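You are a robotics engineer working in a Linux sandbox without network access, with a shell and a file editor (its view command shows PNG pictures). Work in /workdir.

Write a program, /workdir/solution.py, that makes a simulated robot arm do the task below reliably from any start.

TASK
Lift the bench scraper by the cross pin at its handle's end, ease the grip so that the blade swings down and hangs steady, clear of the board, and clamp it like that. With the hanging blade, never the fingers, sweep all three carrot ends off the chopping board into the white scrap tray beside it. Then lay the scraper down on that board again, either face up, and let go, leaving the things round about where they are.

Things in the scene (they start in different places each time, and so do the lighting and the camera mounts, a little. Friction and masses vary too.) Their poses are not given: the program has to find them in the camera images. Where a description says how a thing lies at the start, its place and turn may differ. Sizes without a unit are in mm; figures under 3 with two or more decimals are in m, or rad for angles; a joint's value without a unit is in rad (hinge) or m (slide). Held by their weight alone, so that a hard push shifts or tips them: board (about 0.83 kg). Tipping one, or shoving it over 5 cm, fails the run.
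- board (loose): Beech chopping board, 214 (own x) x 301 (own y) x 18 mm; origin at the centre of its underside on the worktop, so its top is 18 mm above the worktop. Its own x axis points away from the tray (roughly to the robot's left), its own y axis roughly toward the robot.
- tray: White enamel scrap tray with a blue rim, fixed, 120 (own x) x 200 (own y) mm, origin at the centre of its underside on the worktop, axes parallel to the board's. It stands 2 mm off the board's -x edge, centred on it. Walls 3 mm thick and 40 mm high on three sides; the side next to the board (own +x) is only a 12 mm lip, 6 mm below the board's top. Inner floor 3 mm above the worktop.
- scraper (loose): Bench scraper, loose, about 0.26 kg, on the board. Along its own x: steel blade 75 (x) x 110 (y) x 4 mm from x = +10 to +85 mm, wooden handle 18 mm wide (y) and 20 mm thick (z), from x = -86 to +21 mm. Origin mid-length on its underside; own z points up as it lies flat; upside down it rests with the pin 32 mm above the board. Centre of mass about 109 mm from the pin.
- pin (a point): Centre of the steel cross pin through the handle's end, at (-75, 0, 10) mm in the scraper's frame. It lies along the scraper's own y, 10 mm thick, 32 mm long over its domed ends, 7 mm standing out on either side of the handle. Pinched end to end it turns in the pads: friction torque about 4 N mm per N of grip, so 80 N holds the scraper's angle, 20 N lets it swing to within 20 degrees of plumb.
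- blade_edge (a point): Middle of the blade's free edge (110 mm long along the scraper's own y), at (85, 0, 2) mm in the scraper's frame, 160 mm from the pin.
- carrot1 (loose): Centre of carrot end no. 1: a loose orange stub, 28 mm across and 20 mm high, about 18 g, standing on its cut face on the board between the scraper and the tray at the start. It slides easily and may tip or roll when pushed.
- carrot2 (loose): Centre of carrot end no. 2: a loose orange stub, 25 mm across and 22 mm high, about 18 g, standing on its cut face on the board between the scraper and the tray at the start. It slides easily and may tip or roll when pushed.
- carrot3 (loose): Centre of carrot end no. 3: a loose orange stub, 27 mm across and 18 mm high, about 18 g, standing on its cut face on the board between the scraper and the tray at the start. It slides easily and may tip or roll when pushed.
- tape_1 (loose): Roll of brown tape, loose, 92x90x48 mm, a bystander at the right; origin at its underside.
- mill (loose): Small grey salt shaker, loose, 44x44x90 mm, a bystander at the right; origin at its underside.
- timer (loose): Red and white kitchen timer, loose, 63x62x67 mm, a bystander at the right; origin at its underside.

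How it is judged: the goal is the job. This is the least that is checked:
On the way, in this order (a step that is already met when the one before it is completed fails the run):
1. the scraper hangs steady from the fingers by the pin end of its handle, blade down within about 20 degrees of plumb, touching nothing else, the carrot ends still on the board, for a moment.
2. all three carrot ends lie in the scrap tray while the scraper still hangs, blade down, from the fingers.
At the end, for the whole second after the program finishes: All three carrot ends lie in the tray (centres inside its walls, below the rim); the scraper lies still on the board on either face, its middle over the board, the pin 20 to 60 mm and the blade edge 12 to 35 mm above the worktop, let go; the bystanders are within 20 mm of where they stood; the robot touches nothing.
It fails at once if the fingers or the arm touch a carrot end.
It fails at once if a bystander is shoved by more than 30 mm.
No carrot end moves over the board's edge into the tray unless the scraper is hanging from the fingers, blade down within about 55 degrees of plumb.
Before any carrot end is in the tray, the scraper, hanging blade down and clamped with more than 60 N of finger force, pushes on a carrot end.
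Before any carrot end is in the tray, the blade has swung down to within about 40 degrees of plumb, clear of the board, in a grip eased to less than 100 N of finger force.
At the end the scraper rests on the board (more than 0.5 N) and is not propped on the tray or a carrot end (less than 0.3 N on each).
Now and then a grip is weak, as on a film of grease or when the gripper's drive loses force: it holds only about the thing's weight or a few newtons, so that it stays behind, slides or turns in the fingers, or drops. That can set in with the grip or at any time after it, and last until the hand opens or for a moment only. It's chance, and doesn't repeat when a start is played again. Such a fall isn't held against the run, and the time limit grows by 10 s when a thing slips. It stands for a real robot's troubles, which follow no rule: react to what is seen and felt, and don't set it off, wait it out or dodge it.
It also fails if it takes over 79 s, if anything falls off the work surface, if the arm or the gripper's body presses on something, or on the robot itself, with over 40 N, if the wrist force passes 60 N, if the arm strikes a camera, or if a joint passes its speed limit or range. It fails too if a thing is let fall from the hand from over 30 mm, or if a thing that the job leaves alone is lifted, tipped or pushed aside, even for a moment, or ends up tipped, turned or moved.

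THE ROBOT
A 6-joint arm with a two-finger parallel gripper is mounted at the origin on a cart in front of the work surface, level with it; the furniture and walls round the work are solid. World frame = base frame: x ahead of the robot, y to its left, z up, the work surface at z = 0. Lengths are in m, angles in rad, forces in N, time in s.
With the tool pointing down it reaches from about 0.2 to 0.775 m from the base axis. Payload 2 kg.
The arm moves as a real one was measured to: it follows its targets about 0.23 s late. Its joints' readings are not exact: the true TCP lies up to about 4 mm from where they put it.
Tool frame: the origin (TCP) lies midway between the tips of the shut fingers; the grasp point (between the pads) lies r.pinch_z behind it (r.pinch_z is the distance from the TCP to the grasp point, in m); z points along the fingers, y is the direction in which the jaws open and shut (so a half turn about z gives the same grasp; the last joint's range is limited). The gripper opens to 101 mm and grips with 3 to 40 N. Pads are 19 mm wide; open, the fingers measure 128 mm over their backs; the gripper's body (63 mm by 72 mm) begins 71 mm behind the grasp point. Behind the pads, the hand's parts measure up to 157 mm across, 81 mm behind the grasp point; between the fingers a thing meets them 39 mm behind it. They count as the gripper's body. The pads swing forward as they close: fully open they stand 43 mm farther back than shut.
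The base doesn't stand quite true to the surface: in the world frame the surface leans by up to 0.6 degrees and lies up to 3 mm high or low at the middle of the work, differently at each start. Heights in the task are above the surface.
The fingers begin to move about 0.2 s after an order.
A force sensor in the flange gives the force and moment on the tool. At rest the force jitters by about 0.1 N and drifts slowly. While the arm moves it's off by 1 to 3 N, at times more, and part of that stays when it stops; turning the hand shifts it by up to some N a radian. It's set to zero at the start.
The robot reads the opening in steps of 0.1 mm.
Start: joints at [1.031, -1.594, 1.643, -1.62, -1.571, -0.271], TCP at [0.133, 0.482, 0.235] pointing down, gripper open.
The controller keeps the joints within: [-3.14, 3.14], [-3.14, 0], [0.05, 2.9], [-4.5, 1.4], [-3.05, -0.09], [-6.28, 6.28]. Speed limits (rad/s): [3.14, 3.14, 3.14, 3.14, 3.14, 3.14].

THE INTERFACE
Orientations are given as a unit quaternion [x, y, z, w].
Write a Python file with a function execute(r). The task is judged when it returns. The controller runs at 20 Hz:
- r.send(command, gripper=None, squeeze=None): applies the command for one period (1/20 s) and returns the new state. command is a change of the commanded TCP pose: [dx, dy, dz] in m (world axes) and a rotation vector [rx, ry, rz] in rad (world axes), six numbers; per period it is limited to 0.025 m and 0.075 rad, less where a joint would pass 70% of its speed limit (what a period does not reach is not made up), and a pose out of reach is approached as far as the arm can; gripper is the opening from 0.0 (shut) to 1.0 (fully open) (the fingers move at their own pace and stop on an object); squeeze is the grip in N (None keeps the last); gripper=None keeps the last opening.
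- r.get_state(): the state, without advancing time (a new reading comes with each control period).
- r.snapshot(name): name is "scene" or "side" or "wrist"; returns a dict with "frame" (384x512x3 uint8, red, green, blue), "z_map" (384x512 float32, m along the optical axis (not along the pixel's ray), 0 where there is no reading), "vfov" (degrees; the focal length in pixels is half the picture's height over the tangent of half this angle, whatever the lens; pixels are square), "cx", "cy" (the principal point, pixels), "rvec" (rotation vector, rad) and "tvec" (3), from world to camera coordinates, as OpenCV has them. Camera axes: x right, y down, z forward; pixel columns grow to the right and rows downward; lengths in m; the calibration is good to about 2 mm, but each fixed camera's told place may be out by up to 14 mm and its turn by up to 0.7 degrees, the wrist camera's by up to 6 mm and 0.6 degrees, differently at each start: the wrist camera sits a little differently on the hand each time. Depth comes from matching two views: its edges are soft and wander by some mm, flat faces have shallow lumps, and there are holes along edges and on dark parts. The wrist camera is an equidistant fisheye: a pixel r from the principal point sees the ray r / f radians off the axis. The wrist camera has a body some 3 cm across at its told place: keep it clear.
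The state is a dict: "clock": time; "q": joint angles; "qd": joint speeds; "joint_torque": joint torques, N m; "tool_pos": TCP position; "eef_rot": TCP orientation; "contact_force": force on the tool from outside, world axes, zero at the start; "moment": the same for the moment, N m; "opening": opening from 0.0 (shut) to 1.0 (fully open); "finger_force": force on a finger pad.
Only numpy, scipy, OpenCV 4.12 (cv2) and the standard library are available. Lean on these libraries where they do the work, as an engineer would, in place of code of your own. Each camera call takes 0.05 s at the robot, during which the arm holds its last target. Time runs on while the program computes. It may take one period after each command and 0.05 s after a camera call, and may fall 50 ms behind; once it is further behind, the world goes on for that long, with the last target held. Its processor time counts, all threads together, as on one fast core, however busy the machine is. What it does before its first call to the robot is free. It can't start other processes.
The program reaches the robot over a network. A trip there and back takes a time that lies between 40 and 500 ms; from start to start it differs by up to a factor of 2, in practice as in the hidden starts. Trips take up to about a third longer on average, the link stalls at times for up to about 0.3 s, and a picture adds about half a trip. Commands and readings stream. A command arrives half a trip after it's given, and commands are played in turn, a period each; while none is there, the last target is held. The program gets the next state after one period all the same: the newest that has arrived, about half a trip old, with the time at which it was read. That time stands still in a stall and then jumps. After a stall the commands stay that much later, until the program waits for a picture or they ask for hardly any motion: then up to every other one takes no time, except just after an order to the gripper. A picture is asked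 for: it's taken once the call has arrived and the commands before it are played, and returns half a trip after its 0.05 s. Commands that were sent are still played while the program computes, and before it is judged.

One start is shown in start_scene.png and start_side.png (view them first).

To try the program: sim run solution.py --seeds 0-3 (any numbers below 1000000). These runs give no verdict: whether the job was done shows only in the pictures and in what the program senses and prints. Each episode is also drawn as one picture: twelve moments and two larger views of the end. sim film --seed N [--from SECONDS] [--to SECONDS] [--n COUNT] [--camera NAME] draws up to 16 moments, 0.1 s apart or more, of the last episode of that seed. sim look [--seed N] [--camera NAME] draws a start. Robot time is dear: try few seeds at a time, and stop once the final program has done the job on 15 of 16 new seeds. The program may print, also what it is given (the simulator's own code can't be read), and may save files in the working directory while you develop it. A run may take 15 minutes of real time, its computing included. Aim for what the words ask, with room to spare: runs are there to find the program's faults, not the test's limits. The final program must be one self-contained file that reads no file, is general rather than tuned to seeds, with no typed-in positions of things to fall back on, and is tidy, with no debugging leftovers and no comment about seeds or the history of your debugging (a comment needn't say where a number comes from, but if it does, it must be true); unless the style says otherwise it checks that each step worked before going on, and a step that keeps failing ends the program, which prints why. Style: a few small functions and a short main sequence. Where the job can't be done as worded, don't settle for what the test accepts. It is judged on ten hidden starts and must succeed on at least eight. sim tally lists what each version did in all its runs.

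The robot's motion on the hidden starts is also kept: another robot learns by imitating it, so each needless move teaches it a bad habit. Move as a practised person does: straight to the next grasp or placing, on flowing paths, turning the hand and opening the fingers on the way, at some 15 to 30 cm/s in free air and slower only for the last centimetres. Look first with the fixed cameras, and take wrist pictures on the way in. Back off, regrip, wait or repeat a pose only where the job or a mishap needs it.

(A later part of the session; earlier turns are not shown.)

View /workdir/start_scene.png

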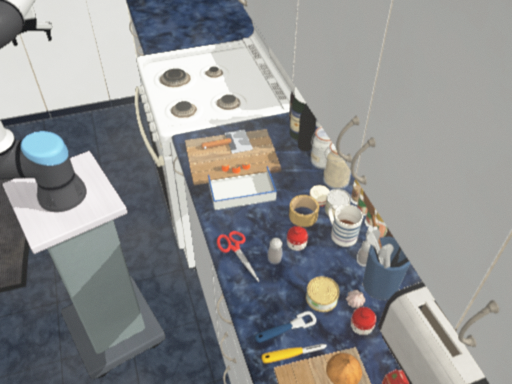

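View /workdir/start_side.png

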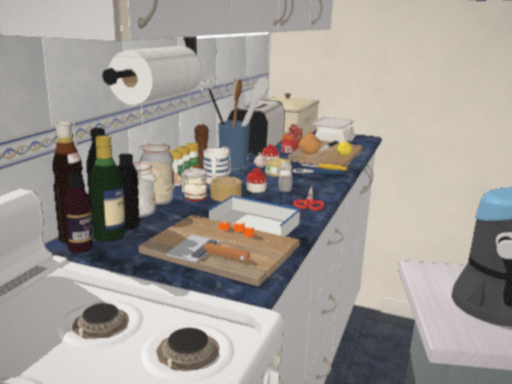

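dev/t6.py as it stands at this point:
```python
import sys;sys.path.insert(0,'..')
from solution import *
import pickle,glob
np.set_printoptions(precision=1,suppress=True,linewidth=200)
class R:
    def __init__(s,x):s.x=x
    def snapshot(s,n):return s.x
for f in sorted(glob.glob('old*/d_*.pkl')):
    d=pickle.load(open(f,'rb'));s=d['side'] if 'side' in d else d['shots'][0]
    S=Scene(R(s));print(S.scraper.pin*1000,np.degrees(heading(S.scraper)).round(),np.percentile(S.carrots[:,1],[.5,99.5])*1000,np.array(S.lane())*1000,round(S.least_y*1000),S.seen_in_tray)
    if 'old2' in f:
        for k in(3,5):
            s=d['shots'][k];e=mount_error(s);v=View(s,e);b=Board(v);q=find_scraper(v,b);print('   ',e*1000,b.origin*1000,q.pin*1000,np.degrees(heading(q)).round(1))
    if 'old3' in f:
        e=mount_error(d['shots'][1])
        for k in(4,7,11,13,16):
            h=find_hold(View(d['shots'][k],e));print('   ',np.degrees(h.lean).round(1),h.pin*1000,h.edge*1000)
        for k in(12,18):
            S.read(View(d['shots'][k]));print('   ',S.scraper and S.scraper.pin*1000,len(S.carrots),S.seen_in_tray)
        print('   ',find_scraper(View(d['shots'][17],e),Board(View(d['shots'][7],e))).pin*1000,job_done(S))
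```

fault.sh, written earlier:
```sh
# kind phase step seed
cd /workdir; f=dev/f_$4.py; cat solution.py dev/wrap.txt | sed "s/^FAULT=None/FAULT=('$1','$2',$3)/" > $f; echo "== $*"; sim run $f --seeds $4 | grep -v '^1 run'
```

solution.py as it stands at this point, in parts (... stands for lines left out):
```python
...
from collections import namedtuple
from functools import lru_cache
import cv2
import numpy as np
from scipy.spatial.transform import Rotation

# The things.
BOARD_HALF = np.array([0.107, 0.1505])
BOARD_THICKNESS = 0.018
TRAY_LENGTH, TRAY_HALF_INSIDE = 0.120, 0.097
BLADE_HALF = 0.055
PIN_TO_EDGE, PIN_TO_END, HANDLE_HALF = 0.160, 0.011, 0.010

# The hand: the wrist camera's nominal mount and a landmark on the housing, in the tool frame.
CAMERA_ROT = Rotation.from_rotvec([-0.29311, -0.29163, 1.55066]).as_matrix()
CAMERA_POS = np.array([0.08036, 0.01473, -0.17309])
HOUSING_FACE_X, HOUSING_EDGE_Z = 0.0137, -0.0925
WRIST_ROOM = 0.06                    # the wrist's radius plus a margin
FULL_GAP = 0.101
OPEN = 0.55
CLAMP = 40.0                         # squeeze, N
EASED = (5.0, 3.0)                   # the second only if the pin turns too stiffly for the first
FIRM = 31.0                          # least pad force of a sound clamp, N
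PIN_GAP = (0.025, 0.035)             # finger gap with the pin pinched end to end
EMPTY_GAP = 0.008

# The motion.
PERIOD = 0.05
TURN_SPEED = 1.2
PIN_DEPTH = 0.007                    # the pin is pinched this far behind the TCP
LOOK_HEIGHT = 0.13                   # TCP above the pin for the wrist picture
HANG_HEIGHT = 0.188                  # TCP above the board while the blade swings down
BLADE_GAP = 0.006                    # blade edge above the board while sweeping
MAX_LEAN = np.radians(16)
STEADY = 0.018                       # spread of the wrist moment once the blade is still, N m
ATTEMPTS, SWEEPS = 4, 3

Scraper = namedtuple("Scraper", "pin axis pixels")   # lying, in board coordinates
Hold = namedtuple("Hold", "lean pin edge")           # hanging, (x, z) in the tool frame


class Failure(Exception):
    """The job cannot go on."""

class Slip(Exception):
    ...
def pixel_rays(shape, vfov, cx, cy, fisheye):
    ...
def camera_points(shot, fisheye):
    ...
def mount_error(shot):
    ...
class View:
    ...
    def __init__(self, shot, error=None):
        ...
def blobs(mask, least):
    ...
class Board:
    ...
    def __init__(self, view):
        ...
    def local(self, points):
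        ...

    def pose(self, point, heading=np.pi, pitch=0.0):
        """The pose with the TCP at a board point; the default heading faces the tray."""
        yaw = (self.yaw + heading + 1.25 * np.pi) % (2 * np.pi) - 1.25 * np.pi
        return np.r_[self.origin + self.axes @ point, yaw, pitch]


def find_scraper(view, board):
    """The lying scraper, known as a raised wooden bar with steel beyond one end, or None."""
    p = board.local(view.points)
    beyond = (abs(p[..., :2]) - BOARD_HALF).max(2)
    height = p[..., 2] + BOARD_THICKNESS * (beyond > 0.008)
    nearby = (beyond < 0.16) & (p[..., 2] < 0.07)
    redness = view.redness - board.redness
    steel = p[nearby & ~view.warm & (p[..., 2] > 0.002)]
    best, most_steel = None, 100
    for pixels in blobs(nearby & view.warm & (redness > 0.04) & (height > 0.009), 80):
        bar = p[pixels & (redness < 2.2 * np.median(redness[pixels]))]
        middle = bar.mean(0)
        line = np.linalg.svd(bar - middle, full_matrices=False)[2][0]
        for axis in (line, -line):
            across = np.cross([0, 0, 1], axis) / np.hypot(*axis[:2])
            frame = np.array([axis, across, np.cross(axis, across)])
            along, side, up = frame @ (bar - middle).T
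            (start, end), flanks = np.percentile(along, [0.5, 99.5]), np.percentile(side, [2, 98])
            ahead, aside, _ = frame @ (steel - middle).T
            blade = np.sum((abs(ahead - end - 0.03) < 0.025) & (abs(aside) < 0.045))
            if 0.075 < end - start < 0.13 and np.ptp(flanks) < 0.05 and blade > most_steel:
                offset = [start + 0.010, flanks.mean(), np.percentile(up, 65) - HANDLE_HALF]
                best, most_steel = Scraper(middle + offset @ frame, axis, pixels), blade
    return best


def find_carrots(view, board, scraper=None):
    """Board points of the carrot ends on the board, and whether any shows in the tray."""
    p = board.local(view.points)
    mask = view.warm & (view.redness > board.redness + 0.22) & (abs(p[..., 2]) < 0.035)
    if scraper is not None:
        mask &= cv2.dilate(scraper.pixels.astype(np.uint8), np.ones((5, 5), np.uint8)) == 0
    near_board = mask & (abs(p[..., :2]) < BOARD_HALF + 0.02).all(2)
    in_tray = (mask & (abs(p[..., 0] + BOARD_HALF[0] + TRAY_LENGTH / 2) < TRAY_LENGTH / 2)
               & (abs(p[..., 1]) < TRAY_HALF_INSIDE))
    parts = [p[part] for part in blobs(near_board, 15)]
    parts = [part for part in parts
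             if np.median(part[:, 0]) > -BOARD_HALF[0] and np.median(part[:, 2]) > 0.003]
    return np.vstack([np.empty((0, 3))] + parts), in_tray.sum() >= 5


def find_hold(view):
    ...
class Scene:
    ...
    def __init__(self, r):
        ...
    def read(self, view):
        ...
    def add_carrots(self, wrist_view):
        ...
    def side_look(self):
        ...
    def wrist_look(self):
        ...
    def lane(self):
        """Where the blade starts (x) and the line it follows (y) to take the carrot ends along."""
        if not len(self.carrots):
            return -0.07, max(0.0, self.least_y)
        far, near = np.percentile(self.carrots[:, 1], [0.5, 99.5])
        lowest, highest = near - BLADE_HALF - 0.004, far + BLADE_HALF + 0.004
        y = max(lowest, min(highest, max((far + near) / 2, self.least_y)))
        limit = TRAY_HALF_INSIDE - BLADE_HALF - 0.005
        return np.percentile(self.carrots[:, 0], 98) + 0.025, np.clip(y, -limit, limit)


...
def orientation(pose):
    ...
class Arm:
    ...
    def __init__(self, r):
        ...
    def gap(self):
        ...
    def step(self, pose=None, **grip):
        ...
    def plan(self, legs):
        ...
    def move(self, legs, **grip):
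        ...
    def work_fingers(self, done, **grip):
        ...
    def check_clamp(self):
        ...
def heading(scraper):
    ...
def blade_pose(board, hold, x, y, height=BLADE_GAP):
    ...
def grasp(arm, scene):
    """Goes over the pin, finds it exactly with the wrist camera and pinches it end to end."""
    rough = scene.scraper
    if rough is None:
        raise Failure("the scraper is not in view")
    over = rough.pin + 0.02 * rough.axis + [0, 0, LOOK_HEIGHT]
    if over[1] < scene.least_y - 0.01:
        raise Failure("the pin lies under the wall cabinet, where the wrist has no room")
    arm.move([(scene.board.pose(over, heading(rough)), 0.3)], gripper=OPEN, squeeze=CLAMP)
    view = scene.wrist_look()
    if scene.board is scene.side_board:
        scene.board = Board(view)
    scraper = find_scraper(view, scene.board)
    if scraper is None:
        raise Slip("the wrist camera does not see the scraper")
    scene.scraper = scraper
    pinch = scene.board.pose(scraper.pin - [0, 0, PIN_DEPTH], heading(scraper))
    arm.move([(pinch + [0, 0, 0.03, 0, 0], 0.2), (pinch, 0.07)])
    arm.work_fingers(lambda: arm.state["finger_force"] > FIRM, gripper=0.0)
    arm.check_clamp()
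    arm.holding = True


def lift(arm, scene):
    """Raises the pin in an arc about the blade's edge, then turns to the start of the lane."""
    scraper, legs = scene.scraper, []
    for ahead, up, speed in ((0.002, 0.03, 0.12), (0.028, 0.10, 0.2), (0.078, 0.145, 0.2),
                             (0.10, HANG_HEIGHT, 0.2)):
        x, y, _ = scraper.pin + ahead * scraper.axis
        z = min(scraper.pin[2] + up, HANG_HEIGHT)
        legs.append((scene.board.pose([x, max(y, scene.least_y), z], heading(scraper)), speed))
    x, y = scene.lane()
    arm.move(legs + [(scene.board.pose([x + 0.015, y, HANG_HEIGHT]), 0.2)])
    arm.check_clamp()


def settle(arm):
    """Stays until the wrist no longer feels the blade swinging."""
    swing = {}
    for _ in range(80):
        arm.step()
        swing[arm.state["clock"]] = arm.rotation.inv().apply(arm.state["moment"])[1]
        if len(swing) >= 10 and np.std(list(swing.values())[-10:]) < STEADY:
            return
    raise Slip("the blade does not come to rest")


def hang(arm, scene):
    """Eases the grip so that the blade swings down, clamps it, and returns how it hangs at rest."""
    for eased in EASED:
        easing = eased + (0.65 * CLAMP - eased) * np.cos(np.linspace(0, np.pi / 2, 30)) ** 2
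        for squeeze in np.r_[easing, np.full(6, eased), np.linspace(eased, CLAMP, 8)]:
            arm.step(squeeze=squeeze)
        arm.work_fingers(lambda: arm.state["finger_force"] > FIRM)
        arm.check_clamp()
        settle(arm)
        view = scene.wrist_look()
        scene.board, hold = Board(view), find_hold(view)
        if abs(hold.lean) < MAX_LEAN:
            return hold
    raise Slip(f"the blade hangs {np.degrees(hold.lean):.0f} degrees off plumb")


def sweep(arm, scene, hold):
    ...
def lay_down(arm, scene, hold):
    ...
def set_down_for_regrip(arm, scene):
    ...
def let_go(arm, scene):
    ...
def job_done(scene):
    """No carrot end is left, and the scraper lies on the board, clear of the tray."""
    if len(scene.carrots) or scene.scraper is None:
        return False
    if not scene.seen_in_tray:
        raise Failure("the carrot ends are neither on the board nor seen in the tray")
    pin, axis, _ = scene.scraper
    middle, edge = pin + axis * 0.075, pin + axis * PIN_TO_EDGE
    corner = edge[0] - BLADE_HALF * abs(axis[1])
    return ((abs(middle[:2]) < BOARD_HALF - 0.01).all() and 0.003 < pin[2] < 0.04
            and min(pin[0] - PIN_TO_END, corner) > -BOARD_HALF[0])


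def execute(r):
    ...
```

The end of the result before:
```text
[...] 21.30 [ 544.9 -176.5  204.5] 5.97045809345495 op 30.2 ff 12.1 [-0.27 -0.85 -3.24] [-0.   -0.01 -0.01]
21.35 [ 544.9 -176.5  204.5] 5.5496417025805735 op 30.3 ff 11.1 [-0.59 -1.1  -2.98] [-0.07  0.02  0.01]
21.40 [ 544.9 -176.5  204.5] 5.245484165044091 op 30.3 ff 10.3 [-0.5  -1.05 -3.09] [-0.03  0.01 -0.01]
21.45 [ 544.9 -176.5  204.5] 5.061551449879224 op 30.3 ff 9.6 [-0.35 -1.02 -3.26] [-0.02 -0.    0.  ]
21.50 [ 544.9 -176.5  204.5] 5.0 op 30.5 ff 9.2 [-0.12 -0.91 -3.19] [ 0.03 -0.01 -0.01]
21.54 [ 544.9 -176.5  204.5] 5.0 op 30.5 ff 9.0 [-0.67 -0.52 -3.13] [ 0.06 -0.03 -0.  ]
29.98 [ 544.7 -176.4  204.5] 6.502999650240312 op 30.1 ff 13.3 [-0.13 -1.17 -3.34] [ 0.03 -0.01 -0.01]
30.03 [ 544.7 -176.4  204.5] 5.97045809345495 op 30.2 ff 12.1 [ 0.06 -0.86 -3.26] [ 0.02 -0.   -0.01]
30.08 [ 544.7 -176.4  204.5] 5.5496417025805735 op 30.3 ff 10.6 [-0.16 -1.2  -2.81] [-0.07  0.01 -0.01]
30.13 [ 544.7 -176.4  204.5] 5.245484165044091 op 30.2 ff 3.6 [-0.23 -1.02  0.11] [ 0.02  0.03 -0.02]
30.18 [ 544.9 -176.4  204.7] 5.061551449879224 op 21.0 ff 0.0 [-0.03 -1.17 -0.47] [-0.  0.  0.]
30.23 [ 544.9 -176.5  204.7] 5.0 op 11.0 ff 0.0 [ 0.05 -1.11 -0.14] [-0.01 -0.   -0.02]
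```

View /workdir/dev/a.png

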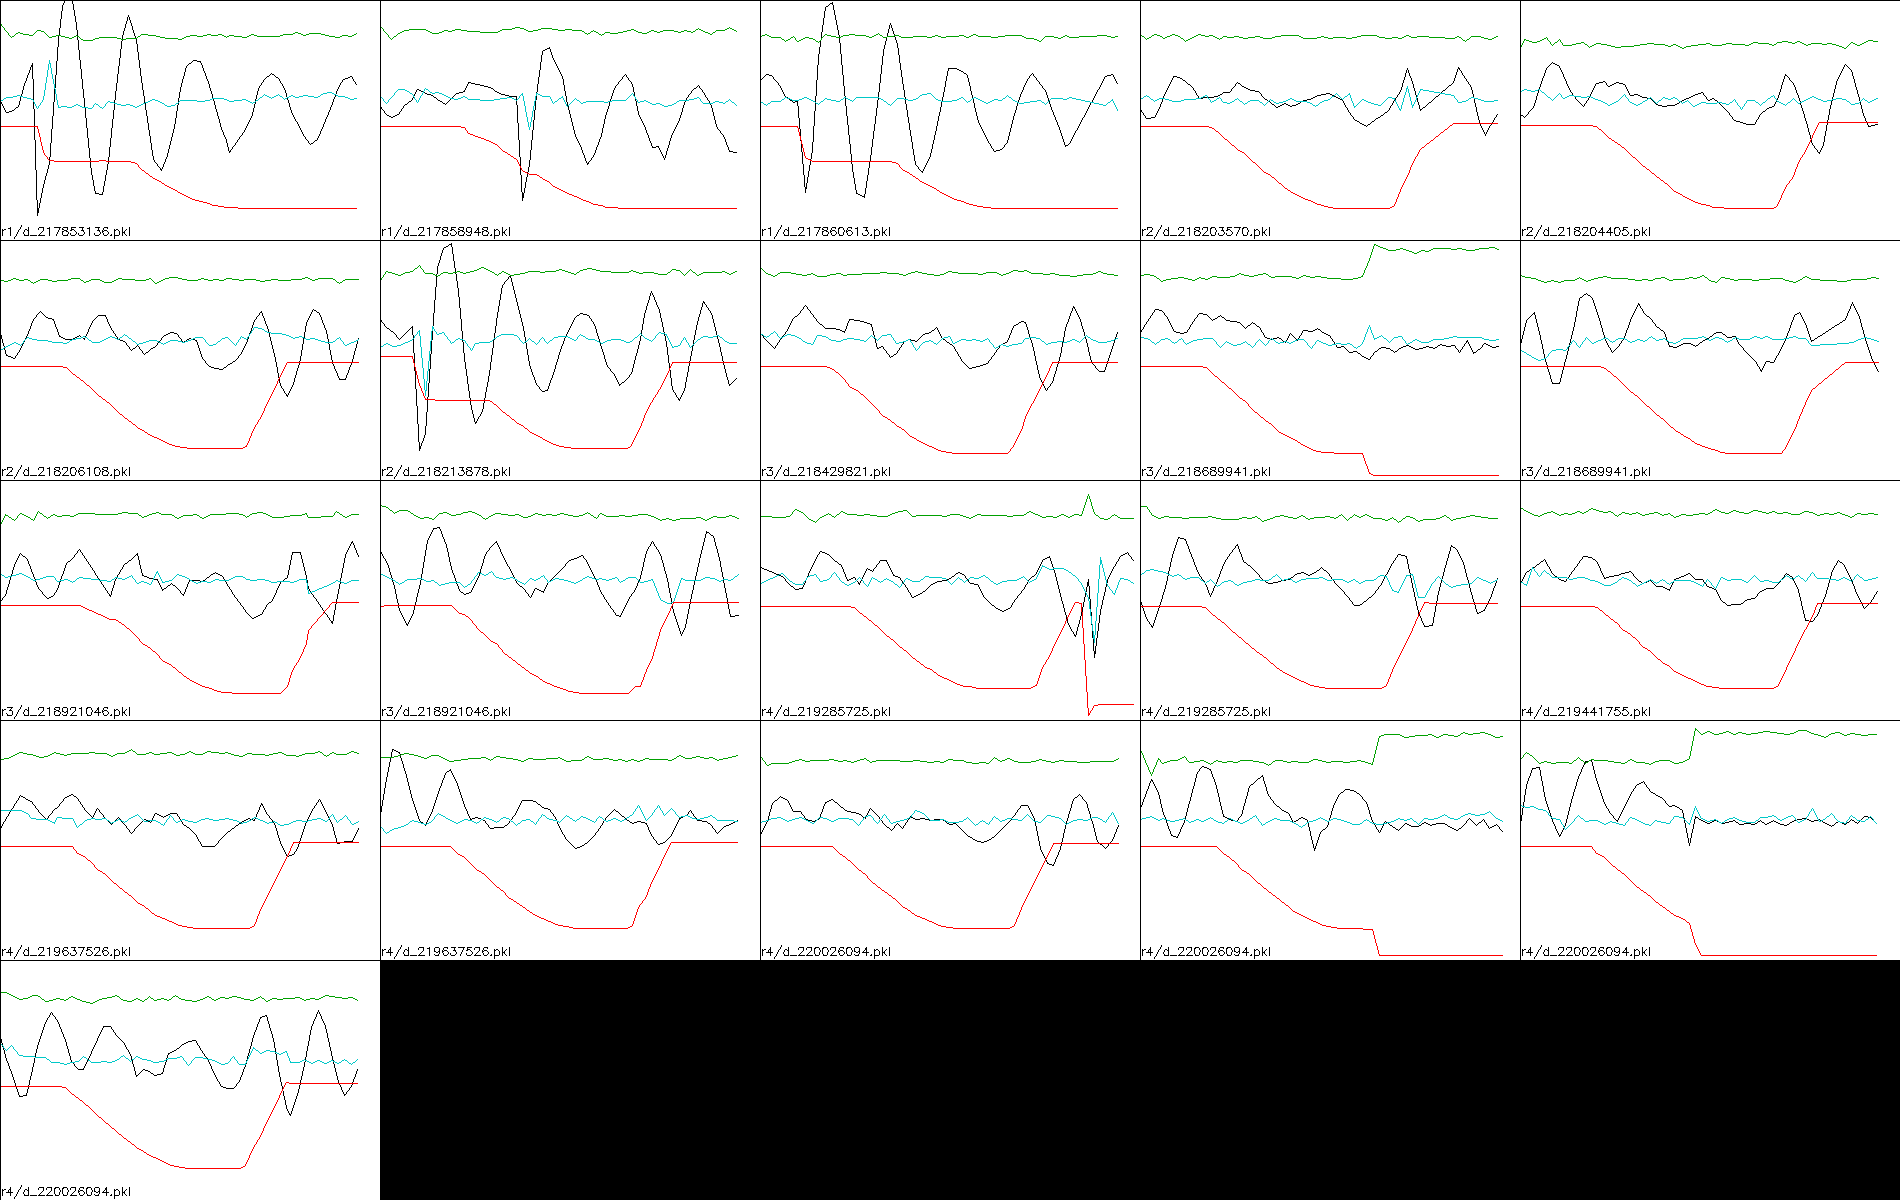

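```bash
cd /workdir/dev; cat > cyc.txt <<'E'

def execute(r):
    global find_scraper
    arm,scene=Arm(r),Scene(r); fs=find_scraper; log=[]; st=arm.step
    def step(*a,**k):
        st(*a,**k); log.append((arm.rotation.inv().apply(arm.state['moment'])[1],arm.state['finger_force']))
    arm.step=step
    for dx,dz in VAR:
        def f(v,b):
            s=fs(v,b); return s and s._replace(pin=s.pin-s.axis*dx/1000+[0,0,dz/1000])
        find_scraper=f
        try:
            grasp(arm,scene); find_scraper=fs; lift(arm,scene); h0=find_hold(scene.wrist_look()); print(dx,dz,'before',(h0.pin*1000).round(1),np.degrees(h0.lean).round())
            log.clear()
            try: h=hang(arm,scene)
            finally:
                L=np.array(log[:42]); k=np.diff(L[:,0],2).argmin(); print('   snap %.2f at ff %.0f'%(np.diff(L[:,0],2)[k],L[k+1,1]))
            print('   after',(h.pin*1000).round(1),np.degrees(h.lean).round())
            x,y=scene.lane(); arm.move([(blade_pose(scene.board,h,x-.02,y),.15)]); lay_down(arm,scene,h)
        except Slip as e: print('   ',e)
        let_go(arm,scene)
E
(cat ../solution.py cyc.txt; echo "VAR=[(2.3,0),(1,0),(2.3,0),(3.5,0),(-1.5,0)]")>cycA.py;(cat ../solution.py cyc.txt; echo "VAR=[(0,2),(0,1),(0,0),(0,3),(0,-1)]")>cycB.py; cd ..; sim run dev/cycA.py --seeds 19; sim run dev/cycB.py --seeds 19
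```

```text
seed 19: ran (78.64 s)
  peaks (forces smoothed over 0.04 s; joint_speed as a share of its limit): {'wrist_N': 11.04, 'joint_speed': 0.35}
  printed:
    2.3 0 before [-0.3 -5.7] 22.0
       snap -0.06 at ff 10
       after [-0.1 -6. ] 11.0
    1 0 before [-1.5 -5.8] 17.0
       snap -0.33 at ff 21
       after [-1.4 -5.3] 5.0
    2.3 0 before [ 1.9 -6.2] 18.0
       snap -0.06 at ff 9
       after [ 1.6 -6.3] 11.0
    3.5 0 before [ 2.4 -5.7] 19.0
       snap -0.15 at ff 10
       after [ 2.6 -0.8] 5.0
    -1.5 0 before [-3.8 -5.7] 17.0
       snap -0.08 at ff 36
       after [-3.5 -6. ] 9.0
seed 19 drawn, picture: /workdir/pics/film_43_19.png
1 run
seed 19: ran (67.18 s, 0.1 s of it while the program computed)
  peaks (forces smoothed over 0.04 s; joint_speed as a share of its limit): {'wrist_N': 11.26, 'joint_speed': 0.35}
  printed:
    0 2 before [-2.6 -3.7] 22.0
       snap -0.05 at ff 23
       after [-2.2 -4. ] 11.0
        the scraper slid out of the fingers
    0 0 before [ 1.2 -6.2] 17.0
       snap -0.06 at ff 8
       after [0.5 1.3] 6.0
        the scraper slid out of the fingers
    0 3 before [-3.9 -2.2] 21.0
       snap -0.07 at ff 34
       after [-3.3 -2.5] 10.0
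    0 -1 before [-2.2 -7. ] 17.0
       snap -0.06 at ff 34
       after [-3. -7.] 11.0
seed 19 drawn, picture: /workdir/pics/film_44_19.png
1 run
```

```bash
cd /workdir/dev; (cat ../solution.py cyc.txt; echo "VAR=[(2.3,0),(1,0),(2.3,0),(1.5,0),(2,0)]; EASED=(9.,5.); MAX_LEAN=1")>cycA.py;(cat ../solution.py cyc.txt | sed 's/lift(arm,scene); h0/lift(arm,scene); settle(arm); h0/'; echo "VAR=[(2.3,0),(1,0),(2.3,0),(1.5,0)]")>cycB.py; cd ..; sim run dev/cycA.py --seeds 19; sim run dev/cycB.py --seeds 19
```

```text
seed 19: ran (77.23 s)
  peaks (forces smoothed over 0.04 s; joint_speed as a share of its limit): {'wrist_N': 11.04, 'joint_speed': 0.35}
  printed:
    2.3 0 before [-0.3 -5.7] 22.0
       snap -0.32 at ff 22
       after [ 0.1 -0. ] 10.0
    1 0 before [-1.5 -5.9] 18.0
       snap -0.06 at ff 28
       after [-1.4 -5.9] 15.0
    2.3 0 before [ 0.7 -5.8] 18.0
       snap -0.07 at ff 36
       after [ 1.1 -5.9] 15.0
    1.5 0 before [-2.6 -5.5] 22.0
       snap -0.05 at ff 17
       after [-2. -6.] 15.0
    2 0 before [-0.2 -5.5] 18.0
       snap -0.06 at ff 36
       after [ 0.2 -5.8] 15.0
seed 19 drawn, picture: /workdir/pics/film_45_19.png
1 run
seed 19: ran (71.45 s)
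  peaks (forces smoothed over 0.04 s; joint_speed as a share of its limit): {'wrist_N': 11.04, 'joint_speed': 0.35}
  printed:
    2.3 0 before [-0.2 -5.7] 21.0
       snap -0.38 at ff 28
       after [-0.2 -6.1] 8.0
    1 0 before [ 0.  -3.7] 11.0
       snap -0.06 at ff 19
       after [ 0.4 -3.5] 4.0
    2.3 0 before [ 2.6 -5.7] 19.0
       snap -0.06 at ff 25
       after [ 2.3 -5.9] 12.0
    1.5 0 before [-0.7 -5.6] 19.0
       snap -0.05 at ff 18
       after [-0.1 -5.8] 10.0
seed 19 drawn, picture: /workdir/pics/film_46_19.png
1 run
```

```bash
cd /workdir/dev; cat > t10.py <<'E'
import sys;sys.path.insert(0,'..')
from solution import *
import pickle,glob
np.set_printoptions(precision=1,suppress=True,linewidth=200)
O=[]
for f in sorted(glob.glob('r?/d_*.pkl')):
    d=pickle.load(open(f,'rb'));S=d['shots'];b=Board(View(S[1],d['err']))
    for s in S:
        if s['name']=='wrist' and s['state']['opening']>.5:
            v=View(s,d['err']);q=find_scraper(v,b)
            if q is None: continue
            p=b.local(v.points)-q.pin;a=q.axis;c=np.cross([0,0,1],a);n=np.cross(a,c)
            t,w,z=p@a,p@c,p@n
            hue=cv2.cvtColor(cv2.GaussianBlur(s['frame'].astype('f4'),(3,3),0),cv2.COLOR_RGB2HSV)[...,0]
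            m=(abs(w)<.005)&(z>.006)&(t>.04)&(t<.09)&(hue>np.median(hue[q.pixels])+10)&(hue<90)
            riv=(t[m&(t<.064)].mean()+t[m&(t>.064)].mean())/2
            row=[riv]
            for cut in(.006,.004):
                top=q.pixels&(z>cut)&(abs(w)<.006);e=np.percentile(t[top],[.5,99.5]);row+=[riv-e[0],e[1]-riv,riv-e.mean()]
            O.append(row);print(f,round(q.pin[0]*1000),np.array(row)*1000)
print(np.nanmean(O,0)*1000,np.nanstd(O,0)*1000)
E
python3 t10.py
```

```text
r1/d_217853136.pkl 73 [61.7 71.4 31.  20.2 71.4 31.1 20.2]
r1/d_217858948.pkl 69 [62.3 71.9 30.4 20.7 72.2 31.3 20.5]
r1/d_217860613.pkl 41 [62.9 71.3 30.9 20.2 72.5 31.1 20.7]
r2/d_218203570.pkl 72 [61.3 71.8 31.  20.4 71.8 31.8 20. ]
r2/d_218204405.pkl 44 [62.6 72.2 31.1 20.5 72.9 31.9 20.5]
r2/d_218206108.pkl 62 [61.3 71.8 30.3 20.7 72.  30.7 20.6]
r2/d_218213878.pkl 67 [61.3 71.3 30.7 20.3 71.4 31.4 20. ]
r3/d_218429821.pkl 71 [61.2 71.7 30.8 20.5 71.7 31.1 20.3]
r3/d_218429821.pkl 71 [61.  71.  32.1 19.4 71.1 32.1 19.5]
r3/d_218517083.pkl 70 [61.3 71.8 30.8 20.5 72.1 30.9 20.6]
r3/d_218689941.pkl 52 [61.2 69.8 31.9 19.  70.7 31.9 19.4]
r3/d_218689941.pkl 122 [61.  67.5 32.5 17.5 68.  32.5 17.7]
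r3/d_218921046.pkl 66 [62.  71.9 29.7 21.1 72.1 30.  21. ]
r3/d_218921046.pkl 123 [66.5 69.5 31.4 19.1 70.5 31.4 19.6]
r4/d_219285725.pkl 44 [63.5 72.1 30.9 20.6 72.6 31.2 20.7]
r4/d_219285725.pkl 140 [62.8 72.1 30.4 20.8 72.1 31.3 20.4]
r4/d_219441755.pkl 47 [64.3 72.  30.9 20.6 72.3 31.3 20.5]
r4/d_219637526.pkl 64 [62.5 71.5 30.7 20.4 72.6 30.8 20.9]
r4/d_219637526.pkl 28 [63.1 70.7 30.6 20.  72.3 31.3 20.5]
r4/d_220026094.pkl 52 [64.8 71.7 30.2 20.8 71.9 30.5 20.7]
r4/d_220026094.pkl 115 [64.3 70.  31.5 19.3 70.1 32.  19.1]
r4/d_220026094.pkl 108 [65.8 69.4 31.5 18.9 70.3 31.6 19.4]
r4/d_220026094.pkl 128 [69.6 69.2 30.8 19.2 69.5 31.5 19. ]
[63.  71.  31.  20.  71.5 31.3 20.1] [2.1 1.2 0.6 0.8 1.1 0.5 0.8]
```

```bash
cd /workdir; python3 - <<'E'
s=open('solution.py').read()
def rep(a,b):
    global s
    assert s.count(a)==1,a
    s=s.replace(a,b)
a=s.index('def find_scraper(');b=s.index('def find_carrots(')
s=s[:a]+'''def fit_handle(bar, line):
    """The pin and the axis of a handle that runs about along line, and the length seen of it."""
    for _ in range(2):
        across = np.cross([0, 0, 1], line) / np.hypot(*line[:2])
        frame = np.array([line, across, np.cross(line, across)])
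        up = bar @ frame[2]
        top = bar[up > np.percentile(up, 70) - 0.006]
        fitted = np.linalg.svd(top - top.mean(0), full_matrices=False)[2][0]
        line = fitted * np.sign(fitted @ line)
    along, side, up = frame @ top.T
    start, end = np.percentile(along, [0.5, 99.5])
    if end - start > HANDLE_LENGTH - 0.008:
        start = (start + end - HANDLE_LENGTH) / 2
    else:  # upside down, the blade covers the far end; soft depth edges take a little off this one
        start -= 0.0025
    pin = [start + PIN_TO_END, np.percentile(side, [2, 98]).mean(), np.percentile(up, 60) - HANDLE_HALF]
    return pin @ frame, frame[0], end - start


def find_scraper(view, board):
    """The lying scraper, known as a raised wooden bar with steel beyond one end, or None."""
    p = board.local(view.points)
    beyond = (abs(p[..., :2]) - BOARD_HALF).max(2)
    height = p[..., 2] + BOARD_THICKNESS * (beyond > 0.008)
    nearby = (beyond < 0.16) & (p[..., 2] < 0.07)
    redness = view.redness - board.redness
    steel = p[nearby & ~view.warm & (p[..., 2] > 0.002)]
    best, most_steel = None, 100
    for pixels in blobs(nearby & view.warm & (redness > 0.04) & (height > 0.009), 80):
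        bar = p[pixels & (redness < 2.2 * np.median(redness[pixels]))]
        line = np.linalg.svd(bar - bar.mean(0), full_matrices=False)[2][0]
        for pin, axis, length in (fit_handle(bar, line), fit_handle(bar, -line)):
            ahead, aside = (steel - pin) @ axis, (steel - pin) @ np.cross([0, 0, 1], axis)
            blade = np.sum((abs(ahead - 0.125) < 0.025) & (abs(aside) < 0.045))
            if 0.075 < length < 0.13 and blade > most_steel:
                best, most_steel = Scraper(pin, axis, pixels), blade
    return best


'''+s[b:]
rep("PIN_TO_EDGE, PIN_TO_END, HANDLE_HALF = 0.160, 0.011, 0.010\n","HANDLE_LENGTH, HANDLE_HALF = 0.107, 0.010\nPIN_TO_EDGE, PIN_TO_END = 0.160, 0.011\n")
rep("LOOK_HEIGHT =","PIN_ASIDE = 0.0035                   # and this far off the pads' centre line, where it slides easily\nLOOK_HEIGHT =")
rep('''    pinch = scene.board.pose(scraper.pin - [0, 0, PIN_DEPTH], heading(scraper))
''','''    pinch = scraper.pin + PIN_ASIDE * scraper.axis * [1, 1, 0] - [0, 0, PIN_DEPTH]
    pinch = scene.board.pose(pinch, heading(scraper))
''')
rep('''        arm.step()
        swing[''','''        arm.step()
        arm.check_clamp()
        swing[''')
rep('''        arm.check_clamp()
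        settle(arm)''','''        settle(arm)''')
rep("return -0.07, max(0.0","return -0.1, max(0.0")
open('solution.py','w').write(s)
E
cd dev; python3 t10.py | cut -c1-40; python3 t6.py | head -32; (cat ../solution.py cyc.txt; echo "VAR=[(0,0)]*5")>cycA.py; cd ..; sim run dev/cycA.py --seeds 19;  sim run dev/cycA.py --seeds 6
```

```text
r1/d_217853136.pkl 74 [62.7 71.4 31.  20
r1/d_217858948.pkl 70 [63.1 71.9 30.6 20
r1/d_217860613.pkl 41 [62.8 71.  31.1 20
r2/d_218203570.pkl 72 [62.5 71.6 31.  20
r2/d_218204405.pkl 44 [63.2 72.2 31.2 20
r2/d_218206108.pkl 63 [62.9 71.8 30.3 20
r2/d_218213878.pkl 68 [62.7 71.3 30.7 20
r3/d_218429821.pkl 71 [62.7 71.7 30.9 20
r3/d_218429821.pkl 72 [61.8 70.9 32.1 19
r3/d_218517083.pkl 70 [62.8 71.8 30.8 20
r3/d_218689941.pkl 52 [62.7 69.9 31.  19
r3/d_218689941.pkl 121 [59.4 66.9 33.2 1
r3/d_218921046.pkl 66 [63.5 71.9 29.8 21
r3/d_218921046.pkl 118 [61.8 69.6 31.4 1
r4/d_219285725.pkl 45 [63.3 71.5 30.9 20
r4/d_219285725.pkl 141 [63.2 71.3 30.6 2
r4/d_219441755.pkl 47 [63.1 72.  30.9 20
r4/d_219637526.pkl 64 [63.  71.5 30.7 20
r4/d_219637526.pkl 28 [62.9 71.  30.6 20
r4/d_220026094.pkl 53 [63.1 71.7 30.2 20
r4/d_220026094.pkl 113 [62.4 70.8 30.9 1
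r4/d_220026094.pkl 104 [61.6 69.5 31.5 1
r4/d_220026094.pkl 120 [61.2 68.8 31.4 1
[62.5 71.  31.  20.  71.5 31.3 20.1] [0.
[ 52.3 125.8   5.3] -81.0 [-45.3  50.3] [-18.2   2.5] -37 False
[ 63.2 123.2   8.3] -99.0 [-44.4  48.4] [-25.2   2. ] -15 False
[ 57.8 101.5   7.5] -94.0 [-52.8  47.7] [-30.9  -2.5] -35 False
[ 80.1 118.4   7.3] -105.0 [-50.1  53.2] [-17.1   1.6] -24 False
[ 61.6 133.3   8.6] -102.0 [-43.6  50.8] [-21.6   3.6] -15 False
[41.2 94.4  5.8] -84.0 [-44.6  41.8] [-22.5  -1.4] -23 False
[ 72.9 100.4   6.2] -96.0 [-40.8  52.9] [-40.2   6.1] -25 False
[ 60.1 134.8   8.3] -100.0 [-43.6  54. ] [-24.2   5.2] -34 False
[72.7 92.7  6.9] -104.0 [-44.8  55.3] [-21.2   5.3] -25 False
[47.9 88.8  6.2] -80.0 [-53.4  57.1] [-26.8   1.8] -33 False
[ 67.6 132.3   9.4] -107.0 [-35.9  45.6] [-25.    4.8] -31 False
[67.2 89.2  9.5] -95.0 [-42.   43.8] [-30.    0.9] -34 False
[41.3 78.1  6.3] -76.0 [-41.8  44.2] [-29.3   1.2] -30 False
[ 46.5 117.    8.8] -84.0 [-58.3  49. ] [-28.9  -4.6] -17 False
[ 64.7 111.    7.5] -89.0 [-50.   51.6] [-18.5   0.8] -17 False
[ 47.5 121.6   8.5] -87.0 [-37.7  46.6] [-36.3   4.5] -26 False
[65.9 98.7  7.6] -107.0 [-33.3  52.3] [-39.7   9.5] -36 False
    [ 2.9  1.2 -0.4] [ 536.6 -212.4   14.7] [70.4 99.4  9.7] -105.9
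    [ 2.9  0.7 -0.4] [ 536.2 -212.2   15. ] [70.8 98.6  9.9] -106.3
[71.5 96.   7.4] -94.0 [-38.7  47.1] [-23.6   4.2] -20 False
    [-0.6  2.1 -7.3] [ 558.7 -193.7   16.7] [74.6 94.7  9.8] -95.7
    [-0.6  1.8 -7.4] [ 558.5 -193.6   16.7] [73.8 95.   9.7] -95.4
[ 70.1 100.4   6.8] -100.0 [-43.4  53.8] [-20.2   5.2] -29 False
    [0.  0.3 0.9] [ 548.7 -196.6   17.1] [ 74.7 100.4   9.6] -101.5
    [0.  0.1 1.3] [ 548.6 -196.4   17.4] [ 75.  100.2   9.7] -101.8
[ 35.1 128.5   7.1] -79.0 [-45.3  52.9] [-22.3  13.7] 17 False
    [-0.8 -2.  -4.5] [ 597.3 -176.5   16.9] [ 40.3 128.   10. ] -78.7
    [-0.8 -1.8 -4.6] [ 597.7 -175.    16.9] [ 40.1 127.5   9.9] -79.3
[65.9 98.7  7.6] -107.0 [-33.3  52.3] [-39.7   9.5] -36 False
    24.4 [-0.8 -8.2] [ 56.3 141.6]
    7.5 [-0.8 -8.4] [ 10.2 151.5]
    6.5 [-0.6 -8.3] [  7.6 151.8]
seed 19: ran (78.5 s)
  peaks (forces smoothed over 0.04 s; joint_speed as a share of its limit): {'wrist_N': 11.18, 'joint_speed': 0.35}
  printed:
    0 0 before [-6.4 -5.5] 22.0
       snap -0.04 at ff 36
       after [-5.7 -5.7] 11.0
    0 0 before [-6.5 -6. ] 17.0
       snap -0.06 at ff 36
       after [-6.2 -6.2] 11.0
    0 0 before [-6.8 -5.8] 18.0
       snap -0.29 at ff 21
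       after [-5.6 -3.3] -0.0
    0 0 before [-6.7 -6. ] 17.0
       snap -0.06 at ff 36
       after [-6.6 -6. ] 11.0
    0 0 before [-6.4 -6. ] 17.0
       snap -0.05 at ff 36
       after [-6.1 -6.1] 11.0
seed 19 drawn, picture: /workdir/pics/film_47_19.png
1 run
seed 6: ran (71.7 s)
  peaks (forces smoothed over 0.04 s; joint_speed as a share of its limit): {'wrist_N': 11.12, 'joint_speed': 0.35}
  printed:
    0 0 before [-5.5 -5.7] 24.0
       snap -0.04 at ff 36
       after [-5.5 -6.2] 12.0
    0 0 before [-6.2 -5.3] 24.0
       snap -0.04 at ff 36
       after [-5. -6.] 11.0
    0 0 before [-5.5 -5.4] 23.0
       snap -0.04 at ff 36
       after [-5.5 -5.7] 11.0
    0 0 before [-5.8 -5.3] 23.0
       snap -0.05 at ff 36
       after [-5.4 -5.7] 11.0
    0 0 before [-5.5 -5.4] 24.0
       snap -0.04 at ff 36
        the scraper slid out of the fingers
seed 6 drawn, picture: /workdir/pics/film_48_6.png
1 run
```

```bash
cd /workdir/dev; python3 - <<'E'
s=open('touch.py').read();s=s[:s.rindex('def execute(r):')]
s+='''def execute(r):
    arm,scene=Arm(r),Scene(r); grasp(arm,scene); lift(arm,scene); L=[]
    for share in np.cos(np.linspace(0, np.pi / 2, 36)) ** 2:
        arm.step(squeeze=EASED + (0.65 * CLAMP - EASED) * share); L.append((arm.rotation.inv().apply(arm.state['moment'])[1],arm.state['finger_force'],arm.state['clock']))
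    L=np.array(L);k=np.diff(L[:,0],2).argmin(); print('snap %.2f at ff %.0f t %.2f'%(np.diff(L[:,0],2)[k],L[k+1,1],L[k+2,2]),L[::2,1].round())
'''
open('rep.py','w').write(s)
E
cd ..; sim run dev/rep.py --seeds 5-7 | grep -v drawn
```

```text
seed 5: ran (11.77 s)
  peaks (forces smoothed over 0.04 s; joint_speed as a share of its limit): {'wrist_N': 10.9, 'joint_speed': 0.34}
  printed:
    snap -0.25 at ff 22 t 9.62 [36. 36. 36. 36. 36. 36. 36. 33. 32. 30. 26. 21. 19. 18. 15. 13. 12. 10.]
seed 6: ran (11.87 s)
  peaks (forces smoothed over 0.04 s; joint_speed as a share of its limit): {'wrist_N': 10.91, 'joint_speed': 0.35}
  printed:
    snap -0.04 at ff 25 t 9.77 [36. 36. 36. 36. 36. 36. 36. 34. 31. 28. 25. 22. 19. 16. 14. 12. 10.  9.]
seed 7: ran (12.09 s)
  peaks (forces smoothed over 0.04 s; joint_speed as a share of its limit): {'wrist_N': 10.26, 'joint_speed': 0.36}
  printed:
    snap -0.23 at ff 29 t 9.27 [36. 36. 36. 29. 24. 24. 24. 24. 24. 24. 24. 22. 19. 16. 14. 12. 10.  9.]
3 run
```

```bash
cd /workdir; python3 - <<'E'
s=open('solution.py').read()
def rep(a,b):
    global s
    assert s.count(a)==1,a
    s=s.replace(a,b)
rep("PIN_ASIDE = 0.0035                   # and this far off the pads' centre line, where it slides easily","PIN_ASIDE = 0.002                    # and this far off the pads' centre line, where it may slide\nLEAST_DEPTH = 0.0015                 # any nearer the fingertips, the hold is not trusted")
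rep("HANG_HEIGHT = 0.188","HANG_HEIGHT = 0.181")
rep('''        if abs(hold.lean) < MAX_LEAN:
''','''        if -hold.pin[1] < LEAST_DEPTH:
            raise Slip("the pin has slid to the fingertips")
        if abs(hold.lean) < MAX_LEAN:
''')
rep('''"pin axis pixels")   #''','''"pin axis")          #''')
rep("Scraper(pin, axis, pixels)","Scraper(pin, axis)")
rep('''        mask &= cv2.dilate(scraper.pixels.astype(np.uint8), np.ones((5, 5), np.uint8)) == 0
''','''        offset = p[mask] - scraper.pin
        along = np.clip(offset @ scraper.axis, 0, HANDLE_LENGTH - PIN_TO_END)
        mask[mask.copy()] = np.linalg.norm(offset - along[:, None] * scraper.axis, axis=1) > 0.025
''')
rep("pin, axis, _ = scene.scraper","pin, axis = scene.scraper")
rep("0.003 < pin[2] < 0.04","0 < pin[2] < 0.04")
open('solution.py','w').write(s)
E
cd dev; python3 t6.py | head -17|cut -c1-80; cat > flip.txt <<'E'

_hang=hang; _n=[]
def hang(arm,scene):
    h=_hang(arm,scene)
    if not _n:
        _n.append(1); arm.move([(scene.board.pose([.045,.095,.165],pitch=-.55),.1)])
        for i in range(10): arm.step()
        arm.holding=False; arm.work_fingers(lambda: arm.gap>.04,gripper=OPEN); raise Slip('flip test')
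    return h
E
cat ../solution.py flip.txt wrap.txt > flip.py; sh fault.sh weak grasp 70 17; cd ..; sim run dev/flip.py --seeds 9
```

```text
[ 52.3 125.8   5.3] -81.0 [-45.3  50.3] [-18.2   2.5] -37 False
[ 63.2 123.2   8.3] -99.0 [-44.4  48.4] [-25.2   2. ] -15 False
[ 57.8 101.5   7.5] -94.0 [-52.8  47.7] [-30.9  -2.5] -35 False
[ 80.1 118.4   7.3] -105.0 [-50.1  53.2] [-17.1   1.6] -24 False
[ 61.6 133.3   8.6] -102.0 [-43.6  50.8] [-21.6   3.6] -15 False
[41.2 94.4  5.8] -84.0 [-44.6  41.8] [-22.5  -1.4] -23 False
[ 72.9 100.4   6.2] -96.0 [-40.8  52.9] [-40.2   6.1] -25 False
[ 60.1 134.8   8.3] -100.0 [-43.6  54. ] [-24.2   5.2] -34 False
[72.7 92.7  6.9] -104.0 [-44.8  55.3] [-21.2   5.3] -25 False
[47.9 88.8  6.2] -80.0 [-53.4  57.1] [-26.8   1.8] -33 False
[ 67.6 132.3   9.4] -107.0 [-35.9  45.6] [-25.    4.8] -31 False
[67.2 89.2  9.5] -95.0 [-42.   43.8] [-30.    0.9] -34 False
[41.3 78.1  6.3] -76.0 [-41.8  44.2] [-29.3   1.2] -30 False
[ 46.5 117.    8.8] -84.0 [-58.3  49. ] [-28.9  -4.6] -17 False
[ 64.7 111.    7.5] -89.0 [-50.   51.6] [-18.5   0.8] -17 False
[ 47.5 121.6   8.5] -87.0 [-37.7  46.6] [-36.3   4.5] -26 False
[65.9 98.7  7.6] -107.0 [-33.3  52.3] [-39.7   9.5] -36 False
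== weak grasp 70 17
seed 17: ran (32.46 s, 0.05 s of it while the program computed)
  peaks (forces smoothed over 0.04 s; joint_speed as a share of its limit): {'wrist_N': 11.5, 'joint_speed': 0.35}
  printed:
    grasp    0.1-7.0 Fz -1.7..4.1 gap 31.0 ff 4 pin [ 47.4 115.6   9.6] head -85 lane [-28.9  -4.6] least -17
    Mishap: unsound grip (31 mm, 4 N).
    let_go   7.0-8.7 Fz -2.7..3.7 gap 55.6 ff 0 pin [ 46.8 114.4   8.5] head -84 left 212 tray 0
    grasp    8.7-11.8 Fz -1.4..15.7 gap 28.7 ff 34 pin [ 47.8 115.9   9.6] head -85 lane [-29.6  -1.5] least -17
    lift     11.8-12.6 Fz -1.4..11.6 gap 3.3 ff 0
    Mishap: the scraper slid out of the fingers.
    let_go   12.6-14.1 Fz -0.9..1.6 gap 55.6 ff 0 pin [ 43.9 115.5   6.2] head -83 left 209 tray 0
    grasp    14.1-17.3 Fz -1.7..15.4 gap 28.7 ff 34 pin [ 48.3 115.7   9.6] head -85 lane [-30.2  -4.6] least -17
    lift     17.3-20.5 Fz -4.8..11.4 gap 28.4 ff 36
    hang     20.5-23.9 Fz -2.7..-1.8 gap 28.3 ff 37 lean 4.1 pin [-4.  -5.1]
    sweep    23.9-26.4 Fz -2.9..-0.6 gap 28.3 ff 37 lean -2.4 pin [-3.2 -5. ] left 0 tray 1
    lay_down 26.4-29.3 Fz -3.6..1.3 gap 30.3 ff 11
    let_go   29.3-31.1 Fz -1.6..1.2 gap 55.6 ff 0 pin [86.8  8.3  8.5] head -178 left 0 tray 1
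    Done: the carrot ends are in the tray and the scraper lies on the board.
    /workdir/dev/d_224245531.pkl
seed 17 drawn, picture: /workdir/pics/film_52_17.png
seed 9: ran (38.98 s, 0.19 s of it while the program computed)
  peaks (forces smoothed over 0.04 s; joint_speed as a share of its limit): {'wrist_N': 11.84, 'joint_speed': 0.41}
  printed:
    grasp    0.2-5.2 Fz -2.1..19.4 gap 28.7 ff 34 pin [ 62.2 133.8   9.6] head -99 lane [-24.2   5.2] least -34
    lift     5.2-8.2 Fz -4.4..11.6 gap 28.4 ff 36
    hang     8.2-14.9 Fz -3.9..0.2 gap 41.9 ff 0
    Mishap: flip test.
    let_go   14.9-16.3 Fz -0.9..0.8 gap 55.6 ff 0 pin [-76.8 107.4  29.5] head -3 left 205 tray 0
    grasp    16.3-21.8 Fz -1.9..1.5 gap 28.7 ff 35 pin [-73.8 107.2  32. ] head -3 lane [-23.6   6. ] least -34
    lift     21.8-26.1 Fz -4.7..0.6 gap 28.4 ff 36
    hang     26.1-30.3 Fz -3.5..-2.6 gap 28.4 ff 37 lean 4.0 pin [-3.6 -6.1]
    sweep    30.3-32.9 Fz -3.6..-1.9 gap 28.4 ff 37 lean 0.8 pin [-3.4 -6. ] left 0 tray 1
    lay_down 32.9-35.8 Fz -4.2..1.2 gap 30.3 ff 11
    let_go   35.8-37.6 Fz -1.2..0.7 gap 55.6 ff 0 pin [79.2  0.3 30.5] head 178 left 0 tray 1
    Done: the carrot ends are in the tray and the scraper lies on the board.
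    /workdir/dev/d_224493125.pkl
seed 9 drawn, picture: /workdir/pics/film_53_9.png
1 run
```

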